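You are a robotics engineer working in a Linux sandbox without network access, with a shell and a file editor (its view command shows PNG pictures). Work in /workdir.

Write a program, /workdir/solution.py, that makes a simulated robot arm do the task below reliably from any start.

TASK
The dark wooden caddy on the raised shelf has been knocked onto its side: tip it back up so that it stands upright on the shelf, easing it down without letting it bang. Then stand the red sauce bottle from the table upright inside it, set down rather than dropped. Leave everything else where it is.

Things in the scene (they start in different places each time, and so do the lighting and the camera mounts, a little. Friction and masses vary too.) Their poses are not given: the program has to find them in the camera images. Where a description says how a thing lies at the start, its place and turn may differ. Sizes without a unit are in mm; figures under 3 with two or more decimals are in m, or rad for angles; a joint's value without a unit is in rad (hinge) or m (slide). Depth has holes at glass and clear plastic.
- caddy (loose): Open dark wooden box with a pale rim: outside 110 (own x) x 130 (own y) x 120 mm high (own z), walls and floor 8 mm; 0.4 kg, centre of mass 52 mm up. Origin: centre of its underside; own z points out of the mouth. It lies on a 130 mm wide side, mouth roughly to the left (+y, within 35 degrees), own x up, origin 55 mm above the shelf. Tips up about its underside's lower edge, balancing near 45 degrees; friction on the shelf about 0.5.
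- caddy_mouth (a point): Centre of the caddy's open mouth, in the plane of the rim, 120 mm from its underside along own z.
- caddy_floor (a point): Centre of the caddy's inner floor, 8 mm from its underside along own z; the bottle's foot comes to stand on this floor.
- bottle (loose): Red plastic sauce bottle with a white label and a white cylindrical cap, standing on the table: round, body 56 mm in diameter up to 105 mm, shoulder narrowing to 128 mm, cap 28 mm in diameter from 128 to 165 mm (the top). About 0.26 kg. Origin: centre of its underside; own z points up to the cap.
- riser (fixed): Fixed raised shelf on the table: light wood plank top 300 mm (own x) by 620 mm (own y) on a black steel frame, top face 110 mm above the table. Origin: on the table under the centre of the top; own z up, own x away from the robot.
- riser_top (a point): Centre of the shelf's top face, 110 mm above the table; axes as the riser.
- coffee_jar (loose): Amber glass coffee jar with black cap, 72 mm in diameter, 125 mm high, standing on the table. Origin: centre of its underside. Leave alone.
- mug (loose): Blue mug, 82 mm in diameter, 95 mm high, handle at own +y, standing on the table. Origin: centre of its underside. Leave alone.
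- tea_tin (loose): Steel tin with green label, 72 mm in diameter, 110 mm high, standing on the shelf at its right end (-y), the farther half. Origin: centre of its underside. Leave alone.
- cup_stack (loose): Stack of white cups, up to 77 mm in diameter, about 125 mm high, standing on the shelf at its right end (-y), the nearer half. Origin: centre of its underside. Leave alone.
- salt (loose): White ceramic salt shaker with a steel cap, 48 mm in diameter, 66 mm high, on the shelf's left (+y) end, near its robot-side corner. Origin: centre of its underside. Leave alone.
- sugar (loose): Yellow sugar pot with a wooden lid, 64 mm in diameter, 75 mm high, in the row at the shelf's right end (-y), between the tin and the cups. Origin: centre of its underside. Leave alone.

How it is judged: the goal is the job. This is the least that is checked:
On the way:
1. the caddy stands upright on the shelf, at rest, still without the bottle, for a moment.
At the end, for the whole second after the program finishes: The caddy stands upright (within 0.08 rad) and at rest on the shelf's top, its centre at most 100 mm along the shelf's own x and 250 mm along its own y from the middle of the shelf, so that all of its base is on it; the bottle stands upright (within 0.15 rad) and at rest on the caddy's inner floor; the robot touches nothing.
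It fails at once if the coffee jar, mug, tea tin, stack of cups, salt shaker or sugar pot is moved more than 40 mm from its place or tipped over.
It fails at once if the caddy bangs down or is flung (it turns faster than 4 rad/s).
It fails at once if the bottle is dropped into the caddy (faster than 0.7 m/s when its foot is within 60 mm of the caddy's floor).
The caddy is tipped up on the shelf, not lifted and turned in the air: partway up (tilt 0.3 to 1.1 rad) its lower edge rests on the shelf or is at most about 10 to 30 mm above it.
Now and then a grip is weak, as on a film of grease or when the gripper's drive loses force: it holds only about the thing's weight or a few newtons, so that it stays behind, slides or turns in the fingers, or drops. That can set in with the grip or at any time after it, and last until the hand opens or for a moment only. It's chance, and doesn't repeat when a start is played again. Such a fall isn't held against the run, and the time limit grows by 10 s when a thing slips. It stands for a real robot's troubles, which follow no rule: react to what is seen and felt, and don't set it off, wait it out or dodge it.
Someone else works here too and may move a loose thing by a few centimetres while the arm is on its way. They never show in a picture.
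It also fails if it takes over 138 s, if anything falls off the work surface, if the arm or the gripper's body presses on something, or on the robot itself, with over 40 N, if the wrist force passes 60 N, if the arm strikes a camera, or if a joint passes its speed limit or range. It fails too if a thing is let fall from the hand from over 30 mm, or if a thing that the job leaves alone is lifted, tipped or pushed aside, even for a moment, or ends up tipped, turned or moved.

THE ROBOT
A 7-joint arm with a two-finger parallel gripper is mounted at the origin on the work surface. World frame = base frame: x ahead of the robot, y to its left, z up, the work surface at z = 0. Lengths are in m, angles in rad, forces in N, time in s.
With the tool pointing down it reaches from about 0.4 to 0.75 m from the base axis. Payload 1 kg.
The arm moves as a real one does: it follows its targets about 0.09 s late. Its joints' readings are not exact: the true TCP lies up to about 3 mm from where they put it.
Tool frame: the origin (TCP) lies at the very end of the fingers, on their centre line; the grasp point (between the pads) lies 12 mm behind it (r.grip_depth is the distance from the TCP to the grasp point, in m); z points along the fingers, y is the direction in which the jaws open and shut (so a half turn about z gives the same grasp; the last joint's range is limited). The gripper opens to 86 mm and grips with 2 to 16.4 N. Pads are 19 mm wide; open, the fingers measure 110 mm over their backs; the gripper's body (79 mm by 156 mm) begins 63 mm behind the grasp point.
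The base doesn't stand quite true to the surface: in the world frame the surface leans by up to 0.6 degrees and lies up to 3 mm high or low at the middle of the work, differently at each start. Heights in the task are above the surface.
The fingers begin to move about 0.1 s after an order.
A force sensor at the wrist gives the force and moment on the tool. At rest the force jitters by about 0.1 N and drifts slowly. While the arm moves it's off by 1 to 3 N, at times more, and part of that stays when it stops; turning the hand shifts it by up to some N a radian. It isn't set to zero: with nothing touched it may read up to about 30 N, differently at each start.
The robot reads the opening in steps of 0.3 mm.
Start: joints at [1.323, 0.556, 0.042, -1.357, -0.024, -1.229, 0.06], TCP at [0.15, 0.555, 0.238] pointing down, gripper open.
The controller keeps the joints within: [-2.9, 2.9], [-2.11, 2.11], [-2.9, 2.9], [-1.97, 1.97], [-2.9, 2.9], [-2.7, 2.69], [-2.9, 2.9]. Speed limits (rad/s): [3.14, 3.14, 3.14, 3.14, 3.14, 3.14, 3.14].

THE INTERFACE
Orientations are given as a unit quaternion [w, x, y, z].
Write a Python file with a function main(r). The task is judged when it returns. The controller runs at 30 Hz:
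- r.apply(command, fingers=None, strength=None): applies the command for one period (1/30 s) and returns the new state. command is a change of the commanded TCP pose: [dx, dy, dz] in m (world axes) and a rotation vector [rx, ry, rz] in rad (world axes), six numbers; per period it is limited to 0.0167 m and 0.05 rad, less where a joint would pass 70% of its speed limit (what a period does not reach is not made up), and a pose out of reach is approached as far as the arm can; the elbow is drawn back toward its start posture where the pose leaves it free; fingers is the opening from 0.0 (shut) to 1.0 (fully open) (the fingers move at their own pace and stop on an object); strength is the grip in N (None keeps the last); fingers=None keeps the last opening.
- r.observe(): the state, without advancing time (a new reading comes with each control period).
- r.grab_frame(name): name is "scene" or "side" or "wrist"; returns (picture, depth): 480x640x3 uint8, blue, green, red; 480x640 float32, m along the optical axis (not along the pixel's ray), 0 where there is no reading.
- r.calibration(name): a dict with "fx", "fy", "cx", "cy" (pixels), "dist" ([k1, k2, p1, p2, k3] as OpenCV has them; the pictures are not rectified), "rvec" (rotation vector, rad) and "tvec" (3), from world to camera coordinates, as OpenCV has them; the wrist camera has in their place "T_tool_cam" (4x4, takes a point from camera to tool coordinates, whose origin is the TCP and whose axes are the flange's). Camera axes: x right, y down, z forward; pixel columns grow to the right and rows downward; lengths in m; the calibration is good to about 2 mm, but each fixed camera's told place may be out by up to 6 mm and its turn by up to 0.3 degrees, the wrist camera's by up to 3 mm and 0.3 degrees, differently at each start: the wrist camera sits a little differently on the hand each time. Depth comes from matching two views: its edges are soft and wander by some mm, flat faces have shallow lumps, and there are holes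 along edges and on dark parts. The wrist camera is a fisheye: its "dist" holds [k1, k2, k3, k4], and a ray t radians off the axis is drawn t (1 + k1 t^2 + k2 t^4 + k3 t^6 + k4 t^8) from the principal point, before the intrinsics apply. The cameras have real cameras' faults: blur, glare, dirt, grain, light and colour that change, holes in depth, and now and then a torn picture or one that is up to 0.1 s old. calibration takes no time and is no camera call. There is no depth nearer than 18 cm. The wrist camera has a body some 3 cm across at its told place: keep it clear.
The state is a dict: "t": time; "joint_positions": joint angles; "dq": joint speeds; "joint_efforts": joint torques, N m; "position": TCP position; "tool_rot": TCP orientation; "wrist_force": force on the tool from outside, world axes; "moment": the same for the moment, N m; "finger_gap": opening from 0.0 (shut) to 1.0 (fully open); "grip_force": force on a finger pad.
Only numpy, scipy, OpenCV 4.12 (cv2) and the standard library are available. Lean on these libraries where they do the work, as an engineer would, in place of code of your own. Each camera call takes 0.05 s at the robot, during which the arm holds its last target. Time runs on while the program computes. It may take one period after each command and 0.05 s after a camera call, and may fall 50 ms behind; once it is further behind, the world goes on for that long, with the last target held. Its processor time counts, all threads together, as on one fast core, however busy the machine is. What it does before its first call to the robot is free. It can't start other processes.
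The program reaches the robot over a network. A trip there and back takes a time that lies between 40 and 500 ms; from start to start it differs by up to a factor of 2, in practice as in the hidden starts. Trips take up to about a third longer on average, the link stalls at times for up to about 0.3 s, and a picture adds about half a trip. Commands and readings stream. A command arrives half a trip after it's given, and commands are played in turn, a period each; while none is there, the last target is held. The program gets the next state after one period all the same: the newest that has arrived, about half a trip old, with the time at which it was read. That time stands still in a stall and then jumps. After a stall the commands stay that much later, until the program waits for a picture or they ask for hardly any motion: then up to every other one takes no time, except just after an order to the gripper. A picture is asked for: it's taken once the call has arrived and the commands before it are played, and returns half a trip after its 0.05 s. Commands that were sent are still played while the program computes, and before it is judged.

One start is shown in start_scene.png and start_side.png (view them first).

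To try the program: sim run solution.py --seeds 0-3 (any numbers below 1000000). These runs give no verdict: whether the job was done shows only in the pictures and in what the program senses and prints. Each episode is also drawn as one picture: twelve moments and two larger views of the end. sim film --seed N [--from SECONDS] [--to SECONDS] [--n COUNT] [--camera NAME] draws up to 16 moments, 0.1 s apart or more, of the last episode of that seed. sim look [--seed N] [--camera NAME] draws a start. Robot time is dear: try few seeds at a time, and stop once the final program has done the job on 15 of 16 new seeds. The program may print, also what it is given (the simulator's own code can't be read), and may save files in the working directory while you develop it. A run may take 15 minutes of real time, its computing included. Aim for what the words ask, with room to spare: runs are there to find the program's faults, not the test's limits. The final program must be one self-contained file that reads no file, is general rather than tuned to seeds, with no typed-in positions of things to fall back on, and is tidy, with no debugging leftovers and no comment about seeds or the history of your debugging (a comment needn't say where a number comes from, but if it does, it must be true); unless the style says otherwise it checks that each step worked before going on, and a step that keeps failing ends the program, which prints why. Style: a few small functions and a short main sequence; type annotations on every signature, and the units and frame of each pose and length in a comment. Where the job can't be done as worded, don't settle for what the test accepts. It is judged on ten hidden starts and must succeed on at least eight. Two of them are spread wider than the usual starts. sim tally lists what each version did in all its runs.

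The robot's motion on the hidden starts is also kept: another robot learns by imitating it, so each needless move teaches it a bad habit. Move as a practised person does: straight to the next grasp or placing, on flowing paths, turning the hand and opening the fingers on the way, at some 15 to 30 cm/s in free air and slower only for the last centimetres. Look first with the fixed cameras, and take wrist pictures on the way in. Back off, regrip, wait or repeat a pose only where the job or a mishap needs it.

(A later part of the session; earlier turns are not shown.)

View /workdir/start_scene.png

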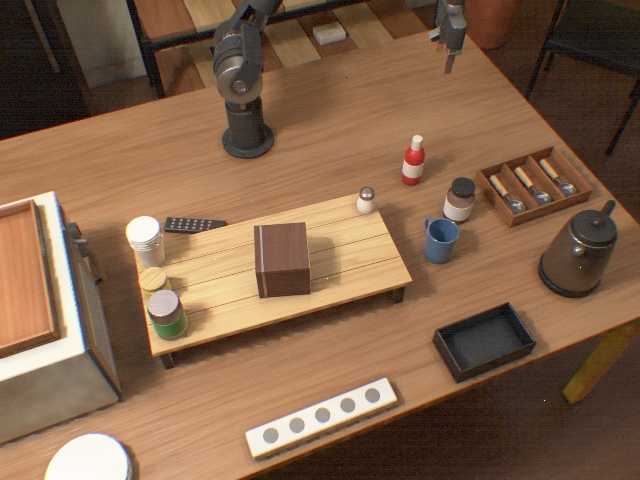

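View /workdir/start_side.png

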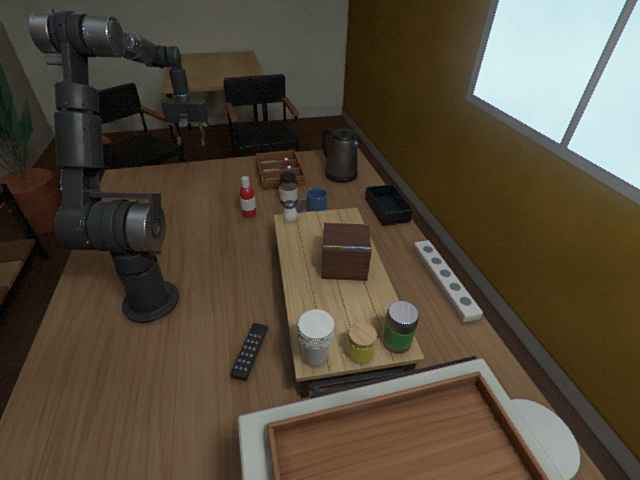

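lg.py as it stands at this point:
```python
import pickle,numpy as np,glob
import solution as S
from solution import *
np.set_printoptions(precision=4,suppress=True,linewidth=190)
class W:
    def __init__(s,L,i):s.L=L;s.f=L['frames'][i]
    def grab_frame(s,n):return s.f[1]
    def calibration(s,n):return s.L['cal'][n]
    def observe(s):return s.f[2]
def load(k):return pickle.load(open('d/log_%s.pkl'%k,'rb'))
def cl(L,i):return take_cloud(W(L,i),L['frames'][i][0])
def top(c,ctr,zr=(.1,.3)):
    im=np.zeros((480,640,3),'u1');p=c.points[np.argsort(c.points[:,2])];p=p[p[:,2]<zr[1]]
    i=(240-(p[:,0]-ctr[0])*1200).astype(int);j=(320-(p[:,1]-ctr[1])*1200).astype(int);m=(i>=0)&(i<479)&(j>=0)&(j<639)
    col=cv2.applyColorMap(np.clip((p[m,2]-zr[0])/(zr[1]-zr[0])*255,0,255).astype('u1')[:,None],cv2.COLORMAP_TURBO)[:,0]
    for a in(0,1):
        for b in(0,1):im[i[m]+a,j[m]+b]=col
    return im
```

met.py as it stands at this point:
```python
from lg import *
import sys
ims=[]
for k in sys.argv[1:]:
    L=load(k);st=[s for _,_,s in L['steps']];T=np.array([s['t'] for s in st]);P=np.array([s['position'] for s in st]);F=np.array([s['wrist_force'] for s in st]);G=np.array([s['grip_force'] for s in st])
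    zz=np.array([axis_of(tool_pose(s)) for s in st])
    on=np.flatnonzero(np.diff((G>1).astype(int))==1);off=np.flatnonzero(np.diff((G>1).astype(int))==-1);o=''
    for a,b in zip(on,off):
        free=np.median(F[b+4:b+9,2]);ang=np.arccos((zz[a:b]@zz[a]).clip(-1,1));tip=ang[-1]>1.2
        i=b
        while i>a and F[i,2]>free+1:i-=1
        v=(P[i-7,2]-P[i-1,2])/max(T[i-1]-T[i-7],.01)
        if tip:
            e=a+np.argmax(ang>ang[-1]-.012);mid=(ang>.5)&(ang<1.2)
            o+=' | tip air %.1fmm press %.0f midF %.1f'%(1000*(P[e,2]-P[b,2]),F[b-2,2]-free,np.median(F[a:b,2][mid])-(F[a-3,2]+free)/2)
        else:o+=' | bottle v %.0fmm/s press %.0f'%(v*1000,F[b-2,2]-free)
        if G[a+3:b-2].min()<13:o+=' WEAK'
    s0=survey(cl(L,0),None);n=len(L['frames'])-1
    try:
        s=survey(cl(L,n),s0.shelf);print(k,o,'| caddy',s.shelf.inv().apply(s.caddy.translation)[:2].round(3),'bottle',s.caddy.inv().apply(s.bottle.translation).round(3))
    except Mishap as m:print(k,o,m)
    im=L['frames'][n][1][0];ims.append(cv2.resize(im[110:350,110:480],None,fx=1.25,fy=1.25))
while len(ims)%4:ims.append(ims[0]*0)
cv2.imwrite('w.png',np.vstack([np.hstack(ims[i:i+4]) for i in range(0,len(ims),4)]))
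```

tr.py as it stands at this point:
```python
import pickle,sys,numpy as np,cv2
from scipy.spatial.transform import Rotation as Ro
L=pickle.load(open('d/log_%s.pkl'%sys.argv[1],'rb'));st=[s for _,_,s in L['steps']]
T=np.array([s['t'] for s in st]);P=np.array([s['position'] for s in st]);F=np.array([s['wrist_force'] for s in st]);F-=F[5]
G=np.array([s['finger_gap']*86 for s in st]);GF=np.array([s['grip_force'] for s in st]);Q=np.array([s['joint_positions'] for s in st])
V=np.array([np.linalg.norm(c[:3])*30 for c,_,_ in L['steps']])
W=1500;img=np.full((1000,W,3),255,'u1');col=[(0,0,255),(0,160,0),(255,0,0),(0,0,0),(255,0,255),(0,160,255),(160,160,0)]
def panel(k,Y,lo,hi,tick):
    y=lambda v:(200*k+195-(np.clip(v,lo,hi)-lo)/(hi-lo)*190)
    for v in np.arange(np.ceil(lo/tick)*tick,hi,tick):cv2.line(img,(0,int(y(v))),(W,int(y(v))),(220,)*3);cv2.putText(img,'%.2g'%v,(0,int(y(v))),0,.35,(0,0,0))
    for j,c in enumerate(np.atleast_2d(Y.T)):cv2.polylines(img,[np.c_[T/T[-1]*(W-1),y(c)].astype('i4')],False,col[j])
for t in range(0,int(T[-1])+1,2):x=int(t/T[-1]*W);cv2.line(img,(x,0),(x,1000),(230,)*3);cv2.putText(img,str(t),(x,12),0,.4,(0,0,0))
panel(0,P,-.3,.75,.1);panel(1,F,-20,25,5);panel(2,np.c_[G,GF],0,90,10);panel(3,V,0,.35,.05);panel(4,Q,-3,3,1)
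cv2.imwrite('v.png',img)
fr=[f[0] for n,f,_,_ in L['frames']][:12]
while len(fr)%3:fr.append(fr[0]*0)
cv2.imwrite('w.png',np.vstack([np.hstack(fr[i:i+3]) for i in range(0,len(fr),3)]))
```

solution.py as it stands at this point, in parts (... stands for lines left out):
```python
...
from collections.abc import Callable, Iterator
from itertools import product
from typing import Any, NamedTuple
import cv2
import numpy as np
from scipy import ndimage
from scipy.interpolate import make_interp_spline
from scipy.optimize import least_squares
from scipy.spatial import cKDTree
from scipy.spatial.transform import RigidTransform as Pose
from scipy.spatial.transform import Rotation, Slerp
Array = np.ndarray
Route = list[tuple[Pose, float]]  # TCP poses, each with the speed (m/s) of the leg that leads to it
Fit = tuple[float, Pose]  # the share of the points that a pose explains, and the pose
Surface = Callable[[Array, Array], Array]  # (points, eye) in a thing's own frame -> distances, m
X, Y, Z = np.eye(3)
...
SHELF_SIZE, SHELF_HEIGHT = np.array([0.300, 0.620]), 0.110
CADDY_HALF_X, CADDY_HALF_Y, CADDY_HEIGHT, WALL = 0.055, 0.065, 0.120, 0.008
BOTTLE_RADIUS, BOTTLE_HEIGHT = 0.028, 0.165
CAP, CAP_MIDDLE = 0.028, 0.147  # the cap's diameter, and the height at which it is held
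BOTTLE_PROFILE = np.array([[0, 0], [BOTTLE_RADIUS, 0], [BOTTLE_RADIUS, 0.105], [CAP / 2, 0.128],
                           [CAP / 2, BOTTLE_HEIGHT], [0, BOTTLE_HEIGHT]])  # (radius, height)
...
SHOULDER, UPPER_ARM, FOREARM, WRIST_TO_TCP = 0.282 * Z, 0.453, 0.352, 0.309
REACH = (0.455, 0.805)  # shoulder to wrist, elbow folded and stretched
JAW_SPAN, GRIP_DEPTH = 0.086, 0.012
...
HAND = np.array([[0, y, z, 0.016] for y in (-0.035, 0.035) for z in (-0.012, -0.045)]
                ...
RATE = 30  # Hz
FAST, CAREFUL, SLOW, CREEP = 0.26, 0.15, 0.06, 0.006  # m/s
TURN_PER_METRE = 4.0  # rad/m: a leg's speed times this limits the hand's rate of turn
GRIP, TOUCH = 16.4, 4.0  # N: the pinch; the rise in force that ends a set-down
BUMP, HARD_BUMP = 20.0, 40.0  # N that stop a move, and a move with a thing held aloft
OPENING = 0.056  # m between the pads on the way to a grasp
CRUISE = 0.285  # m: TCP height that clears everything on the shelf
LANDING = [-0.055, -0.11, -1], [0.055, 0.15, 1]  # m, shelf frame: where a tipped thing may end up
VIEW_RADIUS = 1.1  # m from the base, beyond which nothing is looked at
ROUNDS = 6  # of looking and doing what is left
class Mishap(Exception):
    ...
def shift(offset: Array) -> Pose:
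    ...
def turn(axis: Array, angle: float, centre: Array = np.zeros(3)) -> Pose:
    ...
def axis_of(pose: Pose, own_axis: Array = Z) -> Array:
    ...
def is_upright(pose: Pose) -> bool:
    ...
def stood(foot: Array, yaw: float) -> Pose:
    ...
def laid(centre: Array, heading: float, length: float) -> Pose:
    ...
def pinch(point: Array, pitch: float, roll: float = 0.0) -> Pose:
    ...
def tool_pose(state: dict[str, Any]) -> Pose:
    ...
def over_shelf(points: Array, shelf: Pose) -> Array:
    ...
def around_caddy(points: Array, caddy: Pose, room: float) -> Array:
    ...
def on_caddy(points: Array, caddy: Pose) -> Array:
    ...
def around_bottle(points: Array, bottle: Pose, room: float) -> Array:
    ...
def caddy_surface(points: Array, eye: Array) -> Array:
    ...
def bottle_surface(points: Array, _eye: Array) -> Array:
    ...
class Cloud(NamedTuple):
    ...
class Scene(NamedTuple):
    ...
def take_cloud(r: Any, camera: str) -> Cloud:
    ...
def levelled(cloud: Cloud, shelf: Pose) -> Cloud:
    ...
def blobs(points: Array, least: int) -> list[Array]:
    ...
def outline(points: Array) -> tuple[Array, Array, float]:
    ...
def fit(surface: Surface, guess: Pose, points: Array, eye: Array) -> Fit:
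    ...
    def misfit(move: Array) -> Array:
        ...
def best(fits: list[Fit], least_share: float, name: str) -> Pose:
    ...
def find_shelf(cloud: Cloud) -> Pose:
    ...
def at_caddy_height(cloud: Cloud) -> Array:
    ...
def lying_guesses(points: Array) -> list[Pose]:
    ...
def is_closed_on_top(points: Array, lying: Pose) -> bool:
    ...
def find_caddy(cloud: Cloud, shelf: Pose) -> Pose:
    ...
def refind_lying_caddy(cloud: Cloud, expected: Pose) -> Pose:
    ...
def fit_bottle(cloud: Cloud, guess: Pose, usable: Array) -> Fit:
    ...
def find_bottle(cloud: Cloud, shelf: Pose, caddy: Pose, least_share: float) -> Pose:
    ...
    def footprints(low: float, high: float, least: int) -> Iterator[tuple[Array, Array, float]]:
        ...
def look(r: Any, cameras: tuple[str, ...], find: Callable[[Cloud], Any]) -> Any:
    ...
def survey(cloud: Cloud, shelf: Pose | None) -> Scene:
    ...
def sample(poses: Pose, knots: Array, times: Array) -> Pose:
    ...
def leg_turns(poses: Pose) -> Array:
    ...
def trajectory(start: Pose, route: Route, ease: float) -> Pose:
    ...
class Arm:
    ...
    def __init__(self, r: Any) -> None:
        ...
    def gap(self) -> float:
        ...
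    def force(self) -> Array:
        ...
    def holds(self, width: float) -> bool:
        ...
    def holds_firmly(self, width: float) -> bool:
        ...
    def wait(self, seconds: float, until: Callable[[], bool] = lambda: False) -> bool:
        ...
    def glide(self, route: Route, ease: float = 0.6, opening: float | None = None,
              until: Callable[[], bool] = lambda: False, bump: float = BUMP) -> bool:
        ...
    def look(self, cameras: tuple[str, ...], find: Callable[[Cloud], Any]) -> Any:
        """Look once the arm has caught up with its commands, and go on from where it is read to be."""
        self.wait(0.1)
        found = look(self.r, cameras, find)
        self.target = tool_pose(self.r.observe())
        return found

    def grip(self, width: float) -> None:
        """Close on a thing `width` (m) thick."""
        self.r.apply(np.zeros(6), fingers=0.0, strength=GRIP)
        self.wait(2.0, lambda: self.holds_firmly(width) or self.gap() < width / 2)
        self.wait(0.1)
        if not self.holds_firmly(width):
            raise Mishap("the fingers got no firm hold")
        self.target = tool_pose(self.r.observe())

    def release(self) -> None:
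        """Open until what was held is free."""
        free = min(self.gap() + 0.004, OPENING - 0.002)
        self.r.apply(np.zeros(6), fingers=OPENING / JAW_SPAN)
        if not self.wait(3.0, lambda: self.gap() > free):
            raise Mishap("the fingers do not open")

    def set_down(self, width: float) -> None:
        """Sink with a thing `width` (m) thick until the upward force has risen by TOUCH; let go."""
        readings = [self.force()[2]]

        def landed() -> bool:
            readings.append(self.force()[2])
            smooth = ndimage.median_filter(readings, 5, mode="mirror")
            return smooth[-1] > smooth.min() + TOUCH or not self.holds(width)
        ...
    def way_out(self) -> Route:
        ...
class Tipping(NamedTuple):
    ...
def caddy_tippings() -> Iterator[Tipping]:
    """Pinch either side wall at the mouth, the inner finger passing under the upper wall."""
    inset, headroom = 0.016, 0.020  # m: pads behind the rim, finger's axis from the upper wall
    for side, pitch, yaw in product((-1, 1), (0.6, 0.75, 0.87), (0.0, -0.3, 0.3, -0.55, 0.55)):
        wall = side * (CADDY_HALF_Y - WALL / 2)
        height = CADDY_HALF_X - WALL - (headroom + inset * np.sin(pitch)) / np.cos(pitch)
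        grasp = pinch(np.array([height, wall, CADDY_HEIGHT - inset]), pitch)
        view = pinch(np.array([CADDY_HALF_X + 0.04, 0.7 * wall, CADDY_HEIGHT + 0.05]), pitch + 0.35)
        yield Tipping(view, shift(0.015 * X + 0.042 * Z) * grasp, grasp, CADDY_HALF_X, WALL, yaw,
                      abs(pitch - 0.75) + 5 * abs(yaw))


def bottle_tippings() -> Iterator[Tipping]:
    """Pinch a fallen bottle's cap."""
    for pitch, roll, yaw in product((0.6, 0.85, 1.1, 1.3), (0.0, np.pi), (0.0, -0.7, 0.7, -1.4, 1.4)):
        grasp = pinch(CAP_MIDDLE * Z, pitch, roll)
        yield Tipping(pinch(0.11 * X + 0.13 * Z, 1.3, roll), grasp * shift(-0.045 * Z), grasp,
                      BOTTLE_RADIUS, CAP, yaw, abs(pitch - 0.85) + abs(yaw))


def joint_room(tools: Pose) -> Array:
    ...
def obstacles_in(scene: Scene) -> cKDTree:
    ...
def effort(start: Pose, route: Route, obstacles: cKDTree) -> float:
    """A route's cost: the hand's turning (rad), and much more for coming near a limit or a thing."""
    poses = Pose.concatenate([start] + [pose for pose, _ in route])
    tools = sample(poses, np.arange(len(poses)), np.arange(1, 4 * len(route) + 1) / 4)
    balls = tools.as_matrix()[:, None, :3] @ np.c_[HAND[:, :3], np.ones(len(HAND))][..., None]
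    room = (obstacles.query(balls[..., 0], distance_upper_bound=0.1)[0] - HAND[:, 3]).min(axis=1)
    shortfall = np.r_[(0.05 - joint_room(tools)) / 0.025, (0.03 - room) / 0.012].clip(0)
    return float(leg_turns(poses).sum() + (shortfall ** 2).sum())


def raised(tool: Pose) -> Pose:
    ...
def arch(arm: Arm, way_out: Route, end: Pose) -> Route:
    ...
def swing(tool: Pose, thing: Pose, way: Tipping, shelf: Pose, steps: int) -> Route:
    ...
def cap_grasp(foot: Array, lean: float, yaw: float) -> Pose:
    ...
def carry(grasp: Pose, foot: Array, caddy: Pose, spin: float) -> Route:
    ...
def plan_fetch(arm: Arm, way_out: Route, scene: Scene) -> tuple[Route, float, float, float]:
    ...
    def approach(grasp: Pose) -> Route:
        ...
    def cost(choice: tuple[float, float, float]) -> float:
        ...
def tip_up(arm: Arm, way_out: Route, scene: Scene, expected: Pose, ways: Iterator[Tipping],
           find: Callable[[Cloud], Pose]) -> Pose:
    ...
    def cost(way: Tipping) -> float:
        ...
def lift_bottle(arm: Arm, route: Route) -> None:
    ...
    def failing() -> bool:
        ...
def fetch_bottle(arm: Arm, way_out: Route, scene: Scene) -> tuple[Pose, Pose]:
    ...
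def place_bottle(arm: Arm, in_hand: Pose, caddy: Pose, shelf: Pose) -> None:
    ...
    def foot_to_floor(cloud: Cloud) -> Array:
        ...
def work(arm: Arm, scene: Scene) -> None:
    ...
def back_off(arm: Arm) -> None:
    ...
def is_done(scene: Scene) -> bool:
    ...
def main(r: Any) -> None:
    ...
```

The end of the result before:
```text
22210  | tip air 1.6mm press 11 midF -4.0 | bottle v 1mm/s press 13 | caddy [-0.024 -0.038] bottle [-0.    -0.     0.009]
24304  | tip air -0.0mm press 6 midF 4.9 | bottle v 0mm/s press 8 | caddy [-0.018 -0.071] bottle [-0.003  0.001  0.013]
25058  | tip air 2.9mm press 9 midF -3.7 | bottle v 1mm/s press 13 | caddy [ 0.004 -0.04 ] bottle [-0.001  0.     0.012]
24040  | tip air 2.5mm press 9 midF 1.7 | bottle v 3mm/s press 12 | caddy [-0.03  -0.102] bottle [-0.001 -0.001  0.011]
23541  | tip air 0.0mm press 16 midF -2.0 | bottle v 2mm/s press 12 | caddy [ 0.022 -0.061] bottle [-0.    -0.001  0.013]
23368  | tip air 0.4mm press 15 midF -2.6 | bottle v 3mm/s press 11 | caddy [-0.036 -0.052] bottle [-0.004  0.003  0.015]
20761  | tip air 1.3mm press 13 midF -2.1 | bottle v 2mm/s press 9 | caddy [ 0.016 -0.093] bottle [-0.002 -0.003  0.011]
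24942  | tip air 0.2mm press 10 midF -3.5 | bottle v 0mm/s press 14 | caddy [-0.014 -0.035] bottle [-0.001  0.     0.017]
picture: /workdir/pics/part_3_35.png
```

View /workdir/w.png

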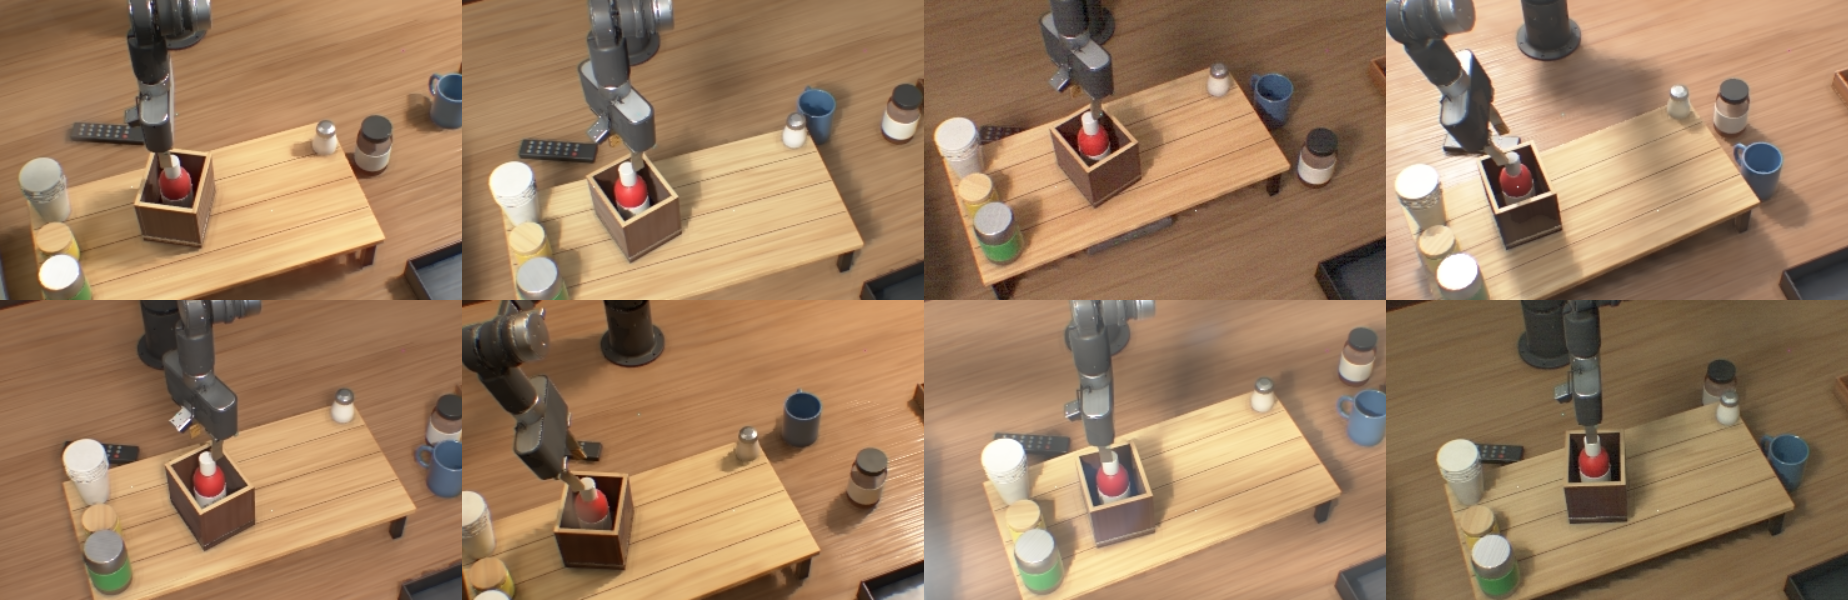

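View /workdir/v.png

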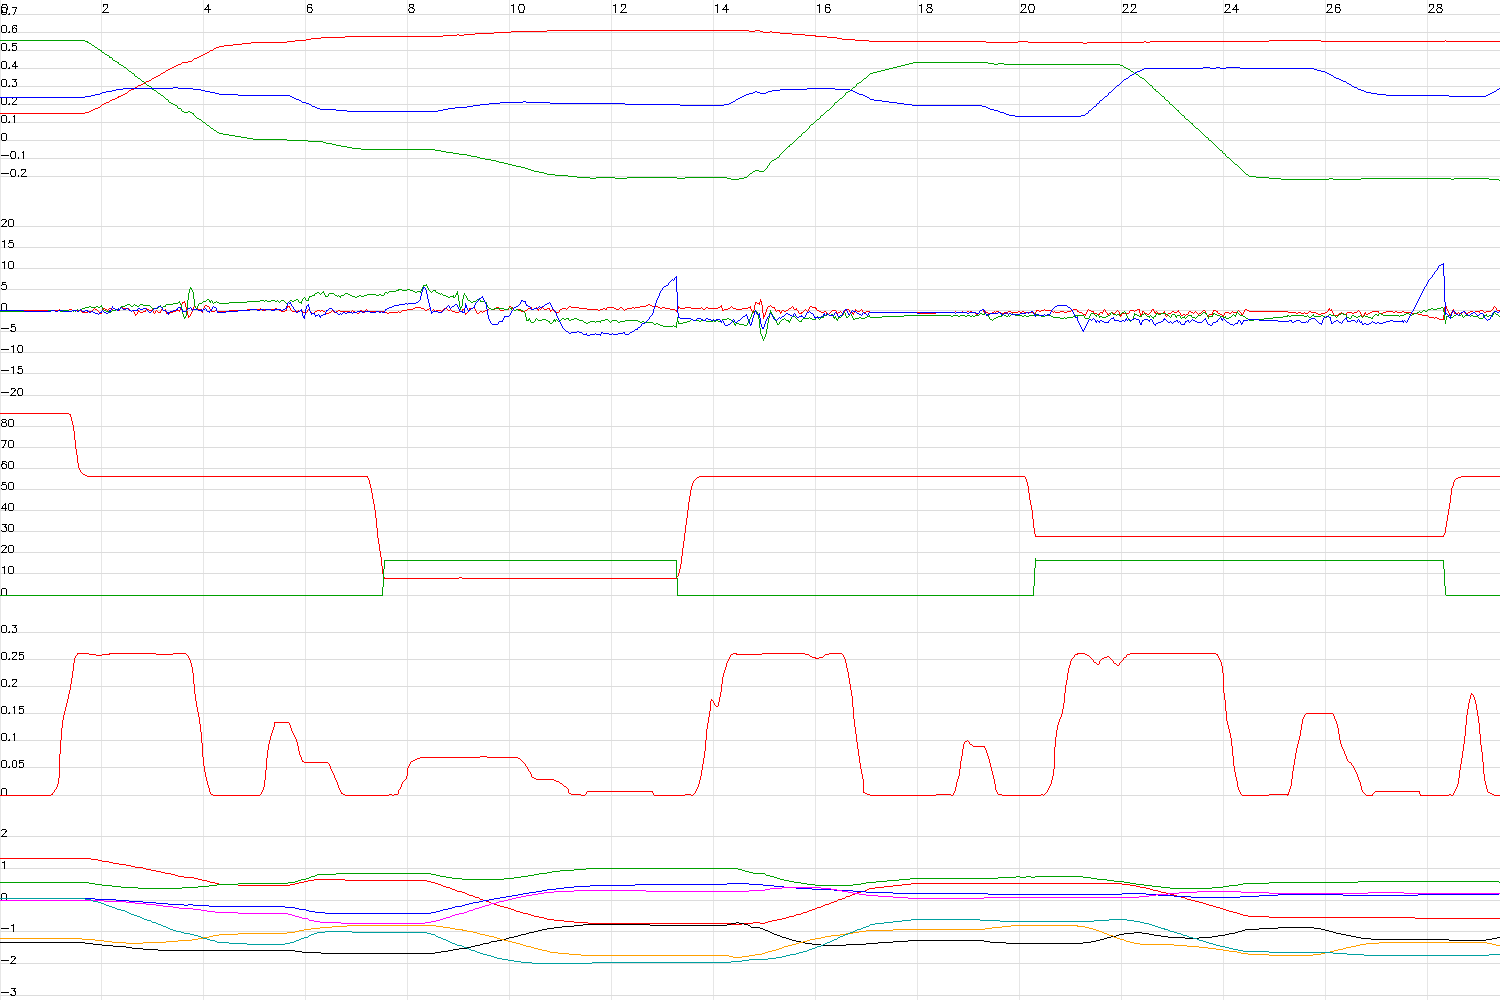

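```bash
cd /workdir; python3 - <<'E'
s=open('solution.py').read()
def rep(a,b):
    global s
    assert s.count(a)==1,a
    s=s.replace(a,b)
a=s.index('    def grip(');b=s.index('    def release')
s=s[:a]+'''    def grip(self, width: float) -> None:
        """Close on a thing `width` (m) thick; if the hold is weak, open and close once more."""
        def closed() -> bool:
            return self.gap() < width / 2 or (self.holds(width) and self.r.observe()["grip_force"] > 0.5)

        for _ in range(2):
            self.r.apply(np.zeros(6), fingers=0.0, strength=GRIP)
            self.wait(2.0, closed)
            self.wait(0.13)
            if not self.holds(width):
                raise Mishap("the fingers missed")
            if self.holds_firmly(width):
                self.target = tool_pose(self.r.observe())
                return
            print("the hold is weak: gripping again")
            self.release()
        raise Mishap("the fingers get no firm hold")

'''+s[b:]
a=s.index('        grasp = pinch(np.array([height');b=s.index('def bottle_tippings')
s=s[:a]+'''        pads = np.array([height, wall, CADDY_HEIGHT - inset])
        view = pinch(np.array([CADDY_HALF_X + 0.04, 0.7 * wall, CADDY_HEIGHT + 0.045]), pitch + 0.42)
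        yield Tipping(view, pinch(pads + [0.015, 0, 0.042], pitch + 0.14), pinch(pads, pitch),
                      CADDY_HALF_X, WALL, yaw, abs(pitch - 0.75) + 5 * abs(yaw))


'''+s[b:]
open('solution.py','w').write(s)
E
cat > t7.py <<'E'
from lg import *
from solution import Scene
L=load(24040);arm=Arm(W(L,0));ob=cKDTree(np.array([[5,5,5.]]))
print(len(turn(Z,1).apply(np.zeros((0,3)))))
for x in (.42,.5,.6,.66,.70):
  for y in (-.15,.08):
    row=''
    for yaw in (-40,-33,-15,0,20,35):
        cd=laid(np.array([x,y,.165]),np.radians(90+yaw),.12);sh=stood(np.array([x-.02,y-.04,.11]),0)
        def rt(w):return arch(arm,[],cd*w.view)+[(cd*w.entry,1),(cd*w.grasp,1)]+swing(cd*w.grasp,cd,w,sh,3)
        w=min(caddy_tippings(),key=lambda w:w.cost+effort(arm.target,rt(w),ob));j=joint_room(Pose.concatenate([p for p,_ in rt(w)]))*1000
        row+=' | %3d %3d %3d %3d'%(j[2],j[3],j[4],j[5:].min())
    print(x,y,row)
# clearances from logs
tips=np.array([[a,0,z] for a in(-.01,.01) for z in(0,-.02,-.04)])
for k in (22210,24304,25058,24040,23541,23368,20761,24942):
    L=load(k);sc=survey(cl(L,0),None);st=[s for _,_,s in L['steps']];G=np.array([s['grip_force'] for s in st])
    a=np.argmax(G>1);b=a+np.argmax(G[a:]<1);cd=refind_lying_caddy(cl(L,1),sc.caddy);up=tool_pose(st[b-1])*tool_pose(st[a+3]).inv()*cd
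    def clear(ss,c):
        m=9
        for s in ss:
            g=s['finger_gap']*.043
            p=c.inv().apply(tool_pose(s).apply(np.vstack([tips+[0,y,0] for y in(-g-.012,-g,g,g+.012)])))
            d=np.minimum.reduce([caddy_surface(p,np.array(e)) for e in([1,1,1],[-1,-1,1])]);m=min(m,d.min())
        return round(m*1000)
    obs=cKDTree(sc.others[(sc.others[:,2]>.03)&(sc.others[:,2]<.25)&(sc.others[:,0]>.28)&~(over_shelf(sc.others,sc.shelf)&(sc.others[:,2]<.125))])
    room=min((obs.query(tool_pose(s).apply(HAND[:,:3]))[0]-HAND[:,3]).min() for s in st[30::3])
    a2=b+np.argmax(G[b:]>1);bt=find_bottle(cl(L,3),sc.shelf,up,.8);ih=tool_pose(st[a2+3]).inv()*bt
    br=min((obs.query((tool_pose(s)*ih).apply([[0,0,0.],[0,0,.05]]))[0]).min() for s in st[a2+40:-60])
    print(k,'in',clear([s for s in st[:a] if s['finger_gap']>.63],cd),'out',clear([s for s in st[b:b+90] if s['finger_gap']>.63],up),'others',round(room*1000),'bottle',round(br*1000-28),'grasp',(cd.inv()*tool_pose(st[a+3])).translation.round(4),'cap',ih.translation.round(4),G[a-1:a+3].round(1))
E
python3 t7.py
```

```text
0
0.42 -0.15  | 150 142 140  74 | 157 151 150  74 | 123 118 105  68 |  76  59  46  60 |  22 -22 -33  70 | -18 -84 -94  59
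0.42 0.08  |  96  78  92  35 | 131 113 118  41 | 132 122 121  37 | 151 156 141  69 |  94  86  72  61 |  51  24  12  47
0.5 -0.15  |  84  70  84  91 | 102  91 104  90 | 123  89  74  59 | 147 134 124  56 |  90  51  42  28 |  47 -11 -19  22
0.5 0.08  |  74  51  64  39 |  82  61  75  73 |  97  82  97  88 | 135 128 142  85 | 153 145 134  77 | 103  80  70  64
0.6 -0.15  |  51  57  72  65 |  73  86 100  87 | 135 161 160  80 | 160 113 102  72 | 106  30  22  41 |  89  50  48 -41
0.6 0.08  |  27  17  31  68 |  42  38  52  47 |  73  83  97  73 | 123 147 149  80 | 155 110  98  70 | 112  44  35  44
0.66 -0.15  |  12  17  29  89 |  31  43  55  89 |  79 108 119  93 | 136 170 163  37 | 146  78  71  63 | 100  37  31 -11
0.66 0.08  | -26 -36 -23  59 | -10 -15  -2  83 |  37  48  60  86 |  73  97 109  92 | 146 158 148  40 | 151  88  80  50
0.7 -0.15  | -25 -21  -9  78 |  -5   4  16  87 |  49  78  88  73 |  97 140 150  72 | 165 106 101  37 | 111  36  35 -27
0.7 0.08  | -62 -73 -60  85 | -46 -51 -38  55 |   2  13  24  95 |  48  73  84  96 | 112 157 166  74 | 161 122 115  63
22210 in 21 out 15 others 18 bottle 21 grasp [-0.0124 -0.0612  0.0971] cap [0.0019 0.0013 0.1338] [ 0.   2.2 16.4 16.4]
24304 in 14 out 11 others 31 bottle 37 grasp [-0.0034 -0.0604  0.0948] cap [0.0007 0.0009 0.1344] [ 0.  16.4 16.4 16.4]
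25058 in 14 out 13 others 27 bottle 33 grasp [-0.0034  0.0613  0.0943] cap [0.0011 0.0012 0.1343] [ 0.  16.4 16.4 16.4]
24040 in 14 out 12 others 38 bottle 75 grasp [-0.003   0.0611  0.094 ] cap [-0.0431  0.0003  0.1283] [ 0.  16.4 16.4 16.4]
23541 in 14 out 11 others 38 bottle 37 grasp [-0.0035  0.0608  0.0942] cap [0.0007 0.0015 0.1341] [ 0.  16.4 16.4 16.4]
23368 in 15 out 8 others 46 bottle 31 grasp [-0.0035 -0.0605  0.0956] cap [-0.0426  0.0001  0.1281] [ 0.  16.4 16.4 16.4]
20761 in 15 out 11 others 39 bottle 57 grasp [-0.0033 -0.0604  0.0938] cap [0.0007 0.     0.1347] [ 0.  16.4 16.4 16.4]
24942 in 14 out 12 others -2 bottle 49 grasp [-0.0035 -0.0607  0.095 ] cap [0.0017 0.001  0.134 ] [ 0.  13.  16.4 16.4]
```

```bash
cd /workdir; python3 - <<'E'
s=open('solution.py').read()
def rep(a,b):
    global s
    assert s.count(a)==1,a
    s=s.replace(a,b)
rep('''    inset, headroom = 0.016, 0.020  # m: pads behind the rim, finger's axis from the upper wall
    for side, pitch, yaw in product((-1, 1), (0.6, 0.75, 0.87), (0.0, -0.3, 0.3, -0.55, 0.55)):
''','''    # pitch (rad), pads behind the rim (m), finger's axis from the upper wall (m), cost
    slants = ((0.6, 0.016, 0.020, 0.2), (0.75, 0.016, 0.020, 0.0), (0.87, 0.016, 0.020, 0.2),
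              (1.0, 0.012, 0.017, 4.0))
    for side, (pitch, inset, headroom, cost), yaw in product((-1, 1), slants, (0.0, -0.3, 0.3, -0.6, 0.6)):
''')
rep('abs(pitch - 0.75) + 5 * abs(yaw)','cost + 5 * abs(yaw)')
open('solution.py','w').write(s)
E
cat > t8.py <<'E'
from lg import *
L=load(24942);sc=survey(cl(L,0),None);st=[s for _,_,s in L['steps']]
pts=sc.others[(sc.others[:,2]>.03)&(sc.others[:,2]<.25)&(sc.others[:,0]>.28)&~(over_shelf(sc.others,sc.shelf)&(sc.others[:,2]<.125))];obs=cKDTree(pts)
o=[]
for s in st[30::3]:
    d,i=obs.query(tool_pose(s).apply(HAND[:,:3]));d=d-HAND[:,3];j=d.argmin();o.append((d[j],s['t'],j,pts[i[j]],len(obs.query_ball_point(pts[i[j]],.015))))
for x in sorted(o,key=lambda x:x[0])[:4]:print(x)
print(sc.bottle.translation,sc.caddy.translation)
E
python3 t8.py; python3 t7.py | head -11; sed 's/(1.0, 0.012, 0.017, 4.0)/(1.0, 0.012, 0.017, -9.0)/' solution.py | cat - rec.txt > rec.py;  sim run rec.py --seeds 2,23 | grep -v drawn; python3 met.py 22210 19261; python3 tr.py 22210
```

View /workdir/v.png

```text
(np.float64(-0.0017149190057466346), 9.525, np.int64(0), array([0.5031, 0.0819, 0.1896]), 1)
(np.float64(-0.00030771520111824713), 9.625, np.int64(0), array([0.5031, 0.0819, 0.1896]), 1)
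(np.float64(0.0008444796738930477), 9.425, np.int64(0), array([0.5031, 0.0819, 0.1896]), 1)
(np.float64(0.0022486257301507426), 9.6833, np.int64(0), array([0.5031, 0.0819, 0.1896]), 1)
[0.4572 0.3819 0.0054] [ 0.564  -0.0137  0.1651]
0
0.42 -0.15  | 150 142 140  74 | 157 151 150  74 | 123 118 105  68 |  76  59  46  60 |  35 -12 -23  39 |   3 -66 -77  65
0.42 0.08  |  96  78  92  43 | 131 113 118  44 | 132 122 121  37 | 151 156 141  69 |  94  86  72  61 |  51  24  12  47
0.5 -0.15  |  84  70  84  91 | 102  91 104  90 | 123  89  74  59 | 147 134 124  56 |  90  51  42  28 |  69   6  -2  18
0.5 0.08  |  74  51  64  39 |  82  61  75  73 |  97  82  97  88 | 135 128 142  85 | 153 145 134  77 | 103  80  70  64
0.6 -0.15  |  51  57  72  65 |  73  86 100  87 | 135 161 160  80 | 160 113 102  72 | 106  30  22  41 |  89  50  48 -35
0.6 0.08  |  54  40  52  59 |  42  38  52  47 |  73  83  97  73 | 123 147 149  80 | 155 110  98  70 | 112  44  35  44
0.66 -0.15  |  32  34  44  75 |  31  43  55  89 |  79 108 119  93 | 136 170 163  37 | 146  78  71  76 | 100  37  31  -1
0.66 0.08  |   0 -14  -3  54 |  15   5  16  71 |  37  48  60  86 |  73  97 109  92 | 146 158 148  40 | 151  88  80  50
0.7 -0.15  |  -5  -4   5  84 |  11  19  29  87 |  49  78  88  73 |  97 140 150  72 | 152 116 110  45 | 111  36  35 -18
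0.7 0.08  | -35 -51 -40  76 | -20 -30 -20  44 |  20  28  38  84 |  48  73  84  96 | 112 157 166  74 | 161 122 115  74
seed 2: ran (41.26 s, 1.92 s of it while the program computed)
  peaks (forces smoothed over 0.04 s; joint_speed as a share of its limit): {'wrist_N': 13.03, 'joint_speed': 0.28}; upsets: ['bottle was moved 19 mm at 17.4 s']
  printed:
    log 22210
    swing [-0.0133 -0.061   0.1015] 0.0 [ 0.6261 -0.1211  0.1617] [0.5176 0.8556 0.    ]
    fetch [0.   5.03 0.  ] [0.3977 0.3339 0.0089]
    22.0 s: the bottle slipped from the fingers
    fetch [0.   5.03 0.  ] [0.4127 0.3228 0.0048]
    done: the bottle stands in the upright caddy
seed 23: ran (29.72 s, 1.41 s of it while the program computed)
  peaks (forces smoothed over 0.04 s; joint_speed as a share of its limit): {'wrist_N': 10.75, 'joint_speed': 0.54}; upsets: ['bottle was moved 27 mm at 15.4 s']
  printed:
    log 19261
    swing [-0.0133 -0.061   0.1015] 0.0 [ 0.6221 -0.0158  0.1689] [0.3968 0.9179 0.    ]
    fetch [-0.3  4.4  0. ] [ 0.3588  0.2818 -0.004 ]
    done: the bottle stands in the upright caddy
2 run
22210  | tip air 1.4mm press 9 midF -3.4 | bottle v -60mm/s press -3 | bottle v 4mm/s press 14 | caddy [-0.023 -0.038] bottle [-0.002 -0.002  0.008]
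19261  | tip air 1.7mm press 9 midF -1.9 | bottle v 0mm/s press 9 | caddy [-0.012 -0.023] bottle [ 0.001 -0.006  0.008]
```

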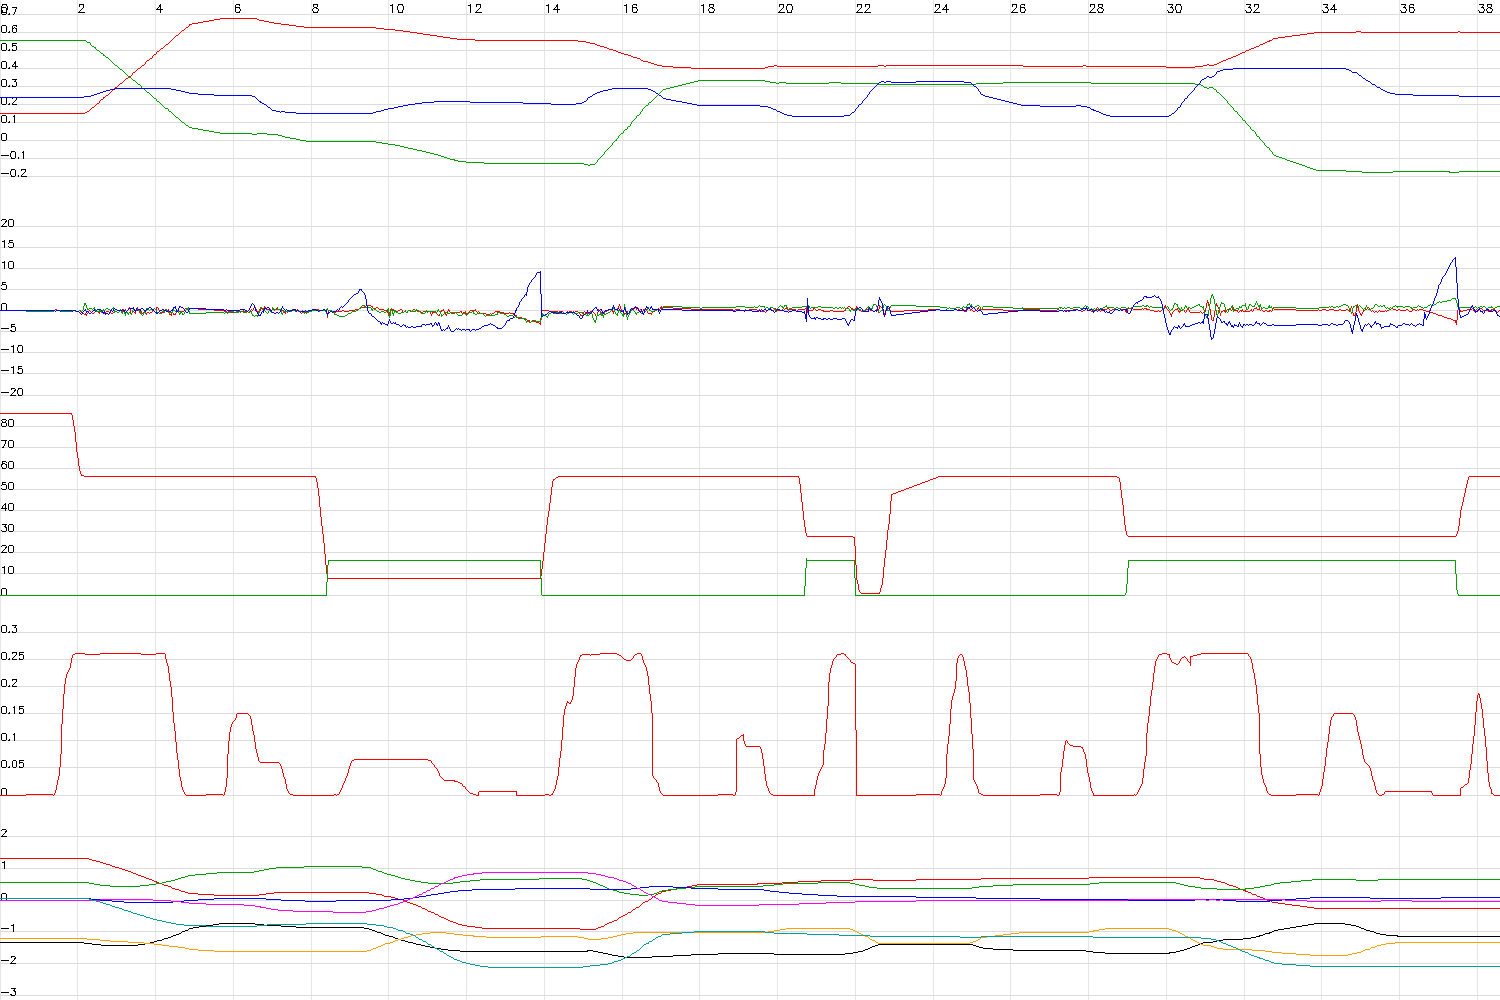

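```bash
cd /workdir; python3 - <<'E'
s=open('solution.py').read()
def rep(a,b):
    global s
    assert s.count(a)==1,a
    s=s.replace(a,b)
rep('''    room = (obstacles.query(balls[..., 0], distance_upper_bound=0.1)[0] - HAND[:, 3]).min(axis=1)
''','''    third_nearest = obstacles.query(balls[..., 0], [3], distance_upper_bound=0.1)[0]  # skips stray points
    room = (third_nearest[..., 0] - HAND[:, 3]).min(axis=1)
''')
open('solution.py','w').write(s)
E
cat > weak.txt <<'E'


# ---- harness: low grip strength at chosen moments
_job = main
def main(r):
    class K:
        n = 0; since = 0
        def apply(s, c, fingers=None, strength=None):
            if strength is not None:
                s.n += 1; s.since = 0
                if s.n == 1: strength = 3.0
            s.since += 1
            if s.n == 2 and s.since == 55: strength = 2.0
            if s.n == 3 and s.since == 32: strength = 3.0
            return r.apply(c, fingers=fingers, strength=strength)
        def __getattr__(s, a): return getattr(r, a)
    _job(K())
E
cat solution.py weak.txt rec.txt > rec.py; sim run rec.py --seeds 29 | grep -v drawn; python3 tr.py 19988; cat solution.py lay.txt rec.txt > rec.py; sim run rec.py --seeds 30,32 | grep -v drawn
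```

View /workdir/v.png

```text
seed 29: ran (44.46 s, 1.87 s of it while the program computed)
  peaks (forces smoothed over 0.04 s; joint_speed as a share of its limit): {'wrist_N': 20.03, 'joint_speed': 0.35}
  printed:
    log 19988
    the hold is weak: gripping again
    swing [-0.0034  0.061   0.0952] 0.0 [ 0.4449 -0.052   0.1668] [0.2367 0.9716 0.    ]
    fetch [0.  4.4 0. ] [0.487  0.3804 0.0011]
    26.6 s: the grip on the bottle weakened
    fetch [0.  4.4 0. ] [0.4871 0.3809 0.0005]
    done: the bottle stands in the upright caddy
1 run
seed 30: ran (56.78 s, 1.99 s of it while the program computed)
  peaks (forces smoothed over 0.04 s; joint_speed as a share of its limit): {'wrist_N': 21.43, 'joint_speed': 0.55}
  printed:
    log 23645
    lay (np.float64(5.890486225480862), 0) 0.6744946535108726
    laid 14.1417
    swing [-0.0034 -0.061   0.0952] 0.0 [ 0.5854 -0.0563  0.163 ] [ 0.4094  0.9123 -0.    ]
    swing [-0.009   0.      0.1391] 0.0 [0.4435 0.4235 0.0213] [-0.9214  0.3886  0.    ]
    fetch [0.   5.03 0.  ] [ 0.4693  0.4126 -0.0047]
    done: the bottle stands in the upright caddy
seed 32: stopped at 34.66 s: the arm or the gripper's body pressed on something with over 40 N (arm forearm on table_c0) (34.66 s, 1.25 s of it while the program computed)
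  peaks (forces smoothed over 0.04 s; joint_speed as a share of its limit): {'wrist_N': 37.01, 'joint_speed': 0.7}
  printed:
    log 22933
    lay (np.float64(2.356194490192345), 3.141592653589793) 3.9462689868188825
    laid 12.9417
    swing [ 0.005  -0.061   0.0941] 0.0 [ 0.4918 -0.0507  0.1685] [-0.0096  1.      0.    ]
    swing [-0.0107 -0.      0.1416] 0.7 [0.5599 0.3608 0.0299] [ 0.7036 -0.7106 -0.    ]
2 run
```

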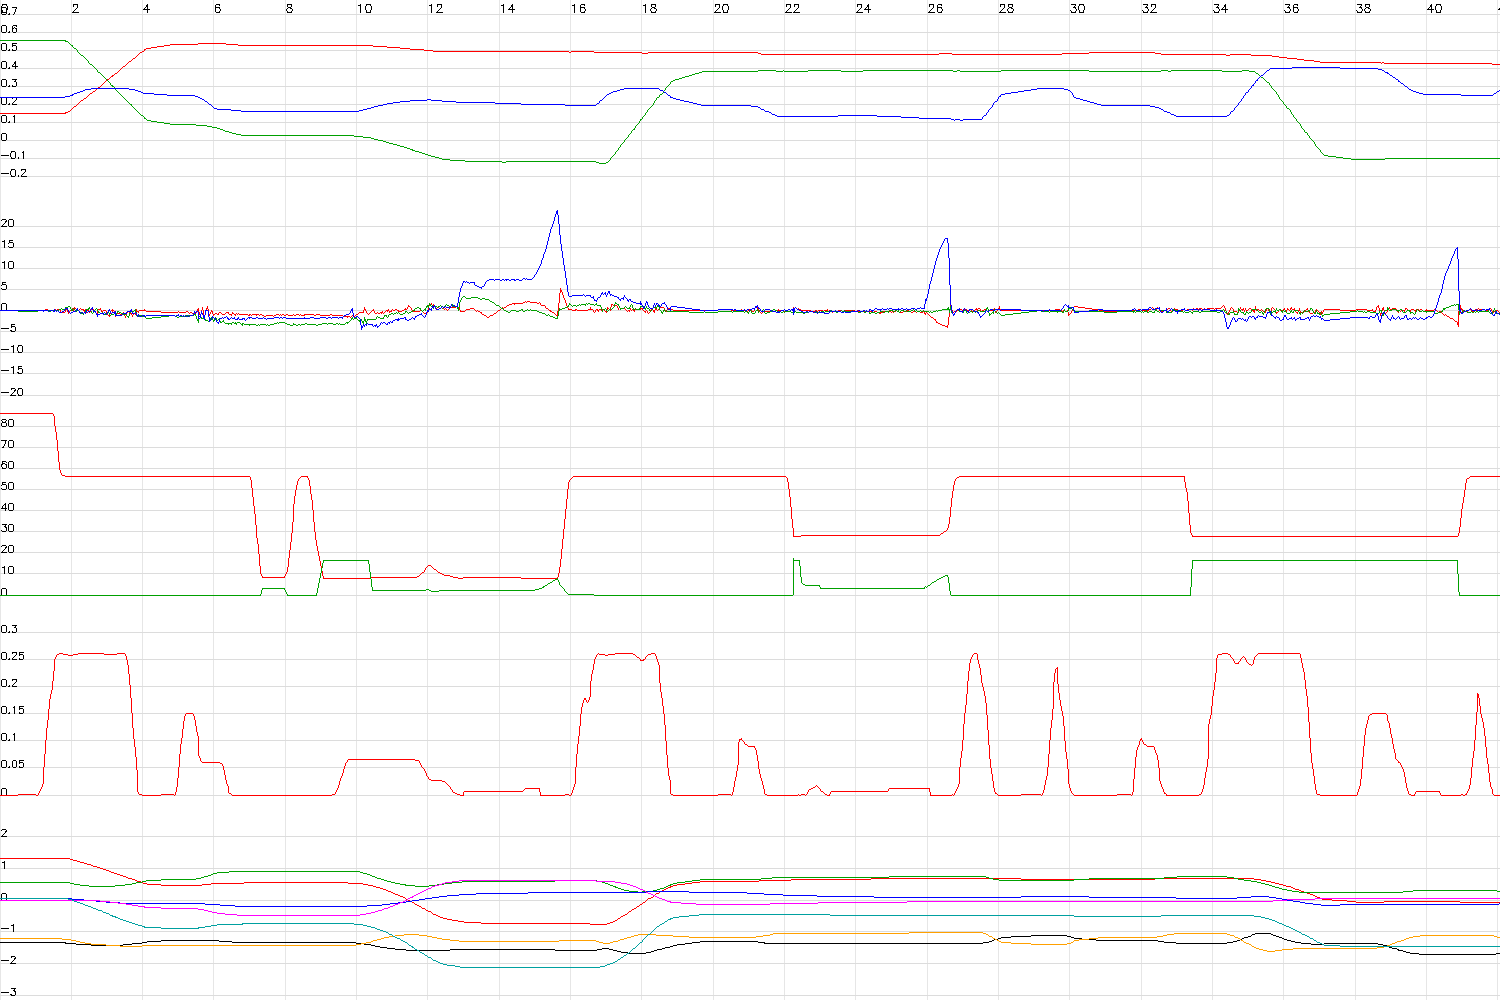

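```bash
cd /workdir; ls -la d/log_22933.pkl; sim film --seed 32 --from 27 --to 34.7 --n 12 --camera scene
```

```text
-rw-r--r-- 1 agent agent 11324398 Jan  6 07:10 d/log_22933.pkl
picture: /workdir/pics/part_4_32.png
```

View /workdir/pics/part_4_32.png

```bash
cd /workdir; cat > t8.py <<'E'
from lg import *
L=load(22933);st=[s for _,_,s in L['steps']];print(st[-1]['t'])
for s in st[::10]:
    if s['t']>26:print(round(s['t'],1),s['position'].round(2),s['joint_positions'].round(2),joint_room(Pose.concatenate([tool_pose(s)])))
E
python3 t8.py
```

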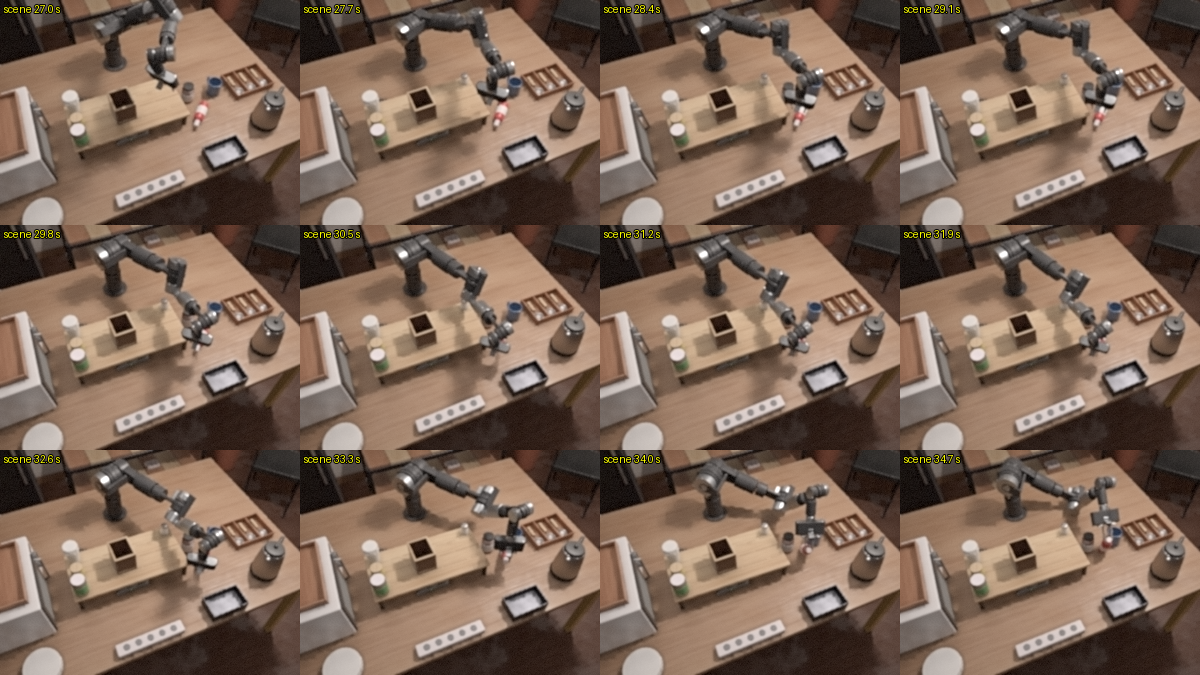

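```text
34.4917
26.1 [ 0.46 -0.08  0.27] [-0.09  0.74  2.02  1.29 -2.29 -2.02 -2.78] [0.0769]
26.4 [ 0.49 -0.01  0.29] [ 0.08  0.74  2.03  1.19 -2.26 -2.01 -2.69] [0.0853]
26.8 [0.53 0.06 0.29] [ 0.23  0.81  1.96  1.06 -2.16 -2.04 -2.62] [0.0926]
27.1 [0.57 0.14 0.29] [ 0.34  0.92  1.84  0.85 -1.98 -2.12 -2.53] [0.0992]
27.4 [0.6  0.2  0.24] [ 0.41  1.07  1.69  0.7  -1.76 -2.14 -2.47] [0.0885]
27.7 [0.62 0.24 0.18] [ 0.46  1.2   1.57  0.63 -1.59 -2.1  -2.44] [0.0745]
28.8 [0.64 0.27 0.13] [ 0.48  1.34  1.32  0.53 -1.28 -2.1  -2.36] [0.0582]
29.1 [0.64 0.27 0.12] [ 0.49  1.34  1.32  0.54 -1.28 -2.1  -2.36] [0.0589]
29.5 [0.64 0.27 0.12] [ 0.48  1.36  1.25  0.53 -1.18 -2.12 -2.34] [0.0572]
29.8 [0.66 0.26 0.09] [ 0.37  1.41  1.23  0.41 -1.01 -2.12 -2.27] [0.037]
30.1 [0.67 0.25 0.05] [ 0.28  1.46  1.17  0.29 -0.84 -2.1  -2.2 ] [0.0208]
30.4 [0.66 0.25 0.03] [ 0.31  1.51  1.09  0.34 -0.75 -2.1  -2.2 ] [0.026]
30.8 [0.67 0.25 0.03] [ 0.33  1.53  1.    0.4  -0.67 -2.11 -2.19] [0.0317]
31.1 [0.66 0.25 0.03] [ 0.33  1.54  0.95  0.4  -0.62 -2.13 -2.18] [0.032]
31.5 [0.66 0.25 0.03] [ 0.33  1.56  0.89  0.41 -0.55 -2.13 -2.16] [0.0317]
31.8 [0.66 0.25 0.03] [ 0.33  1.57  0.84  0.42 -0.5  -2.13 -2.15] [0.0317]
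32.1 [0.66 0.25 0.03] [ 0.33  1.58  0.8   0.42 -0.46 -2.14 -2.15] [0.0321]
32.5 [0.66 0.27 0.04] [ 0.41  1.6   0.71  0.48 -0.47 -2.13 -2.19] [0.0389]
32.8 [0.66 0.29 0.06] [ 0.51  1.62  0.6   0.6  -0.52 -2.13 -2.26] [0.055]
33.1 [0.65 0.3  0.08] [ 0.61  1.66  0.5   0.74 -0.6  -2.12 -2.34] [0.0774]
33.5 [0.64 0.32 0.1 ] [ 0.71  1.73  0.41  0.92 -0.68 -2.1  -2.44] [0.1087]
33.8 [0.62 0.34 0.12] [ 0.82  1.81  0.34  1.1  -0.78 -2.06 -2.53] [0.131]
34.1 [0.6  0.35 0.14] [ 0.91  1.91  0.29  1.28 -0.86 -1.99 -2.62] [0.156]
34.5 [0.58 0.36 0.15] [ 1.    2.02  0.25  1.46 -0.94 -1.89 -2.68] [0.1066]
```

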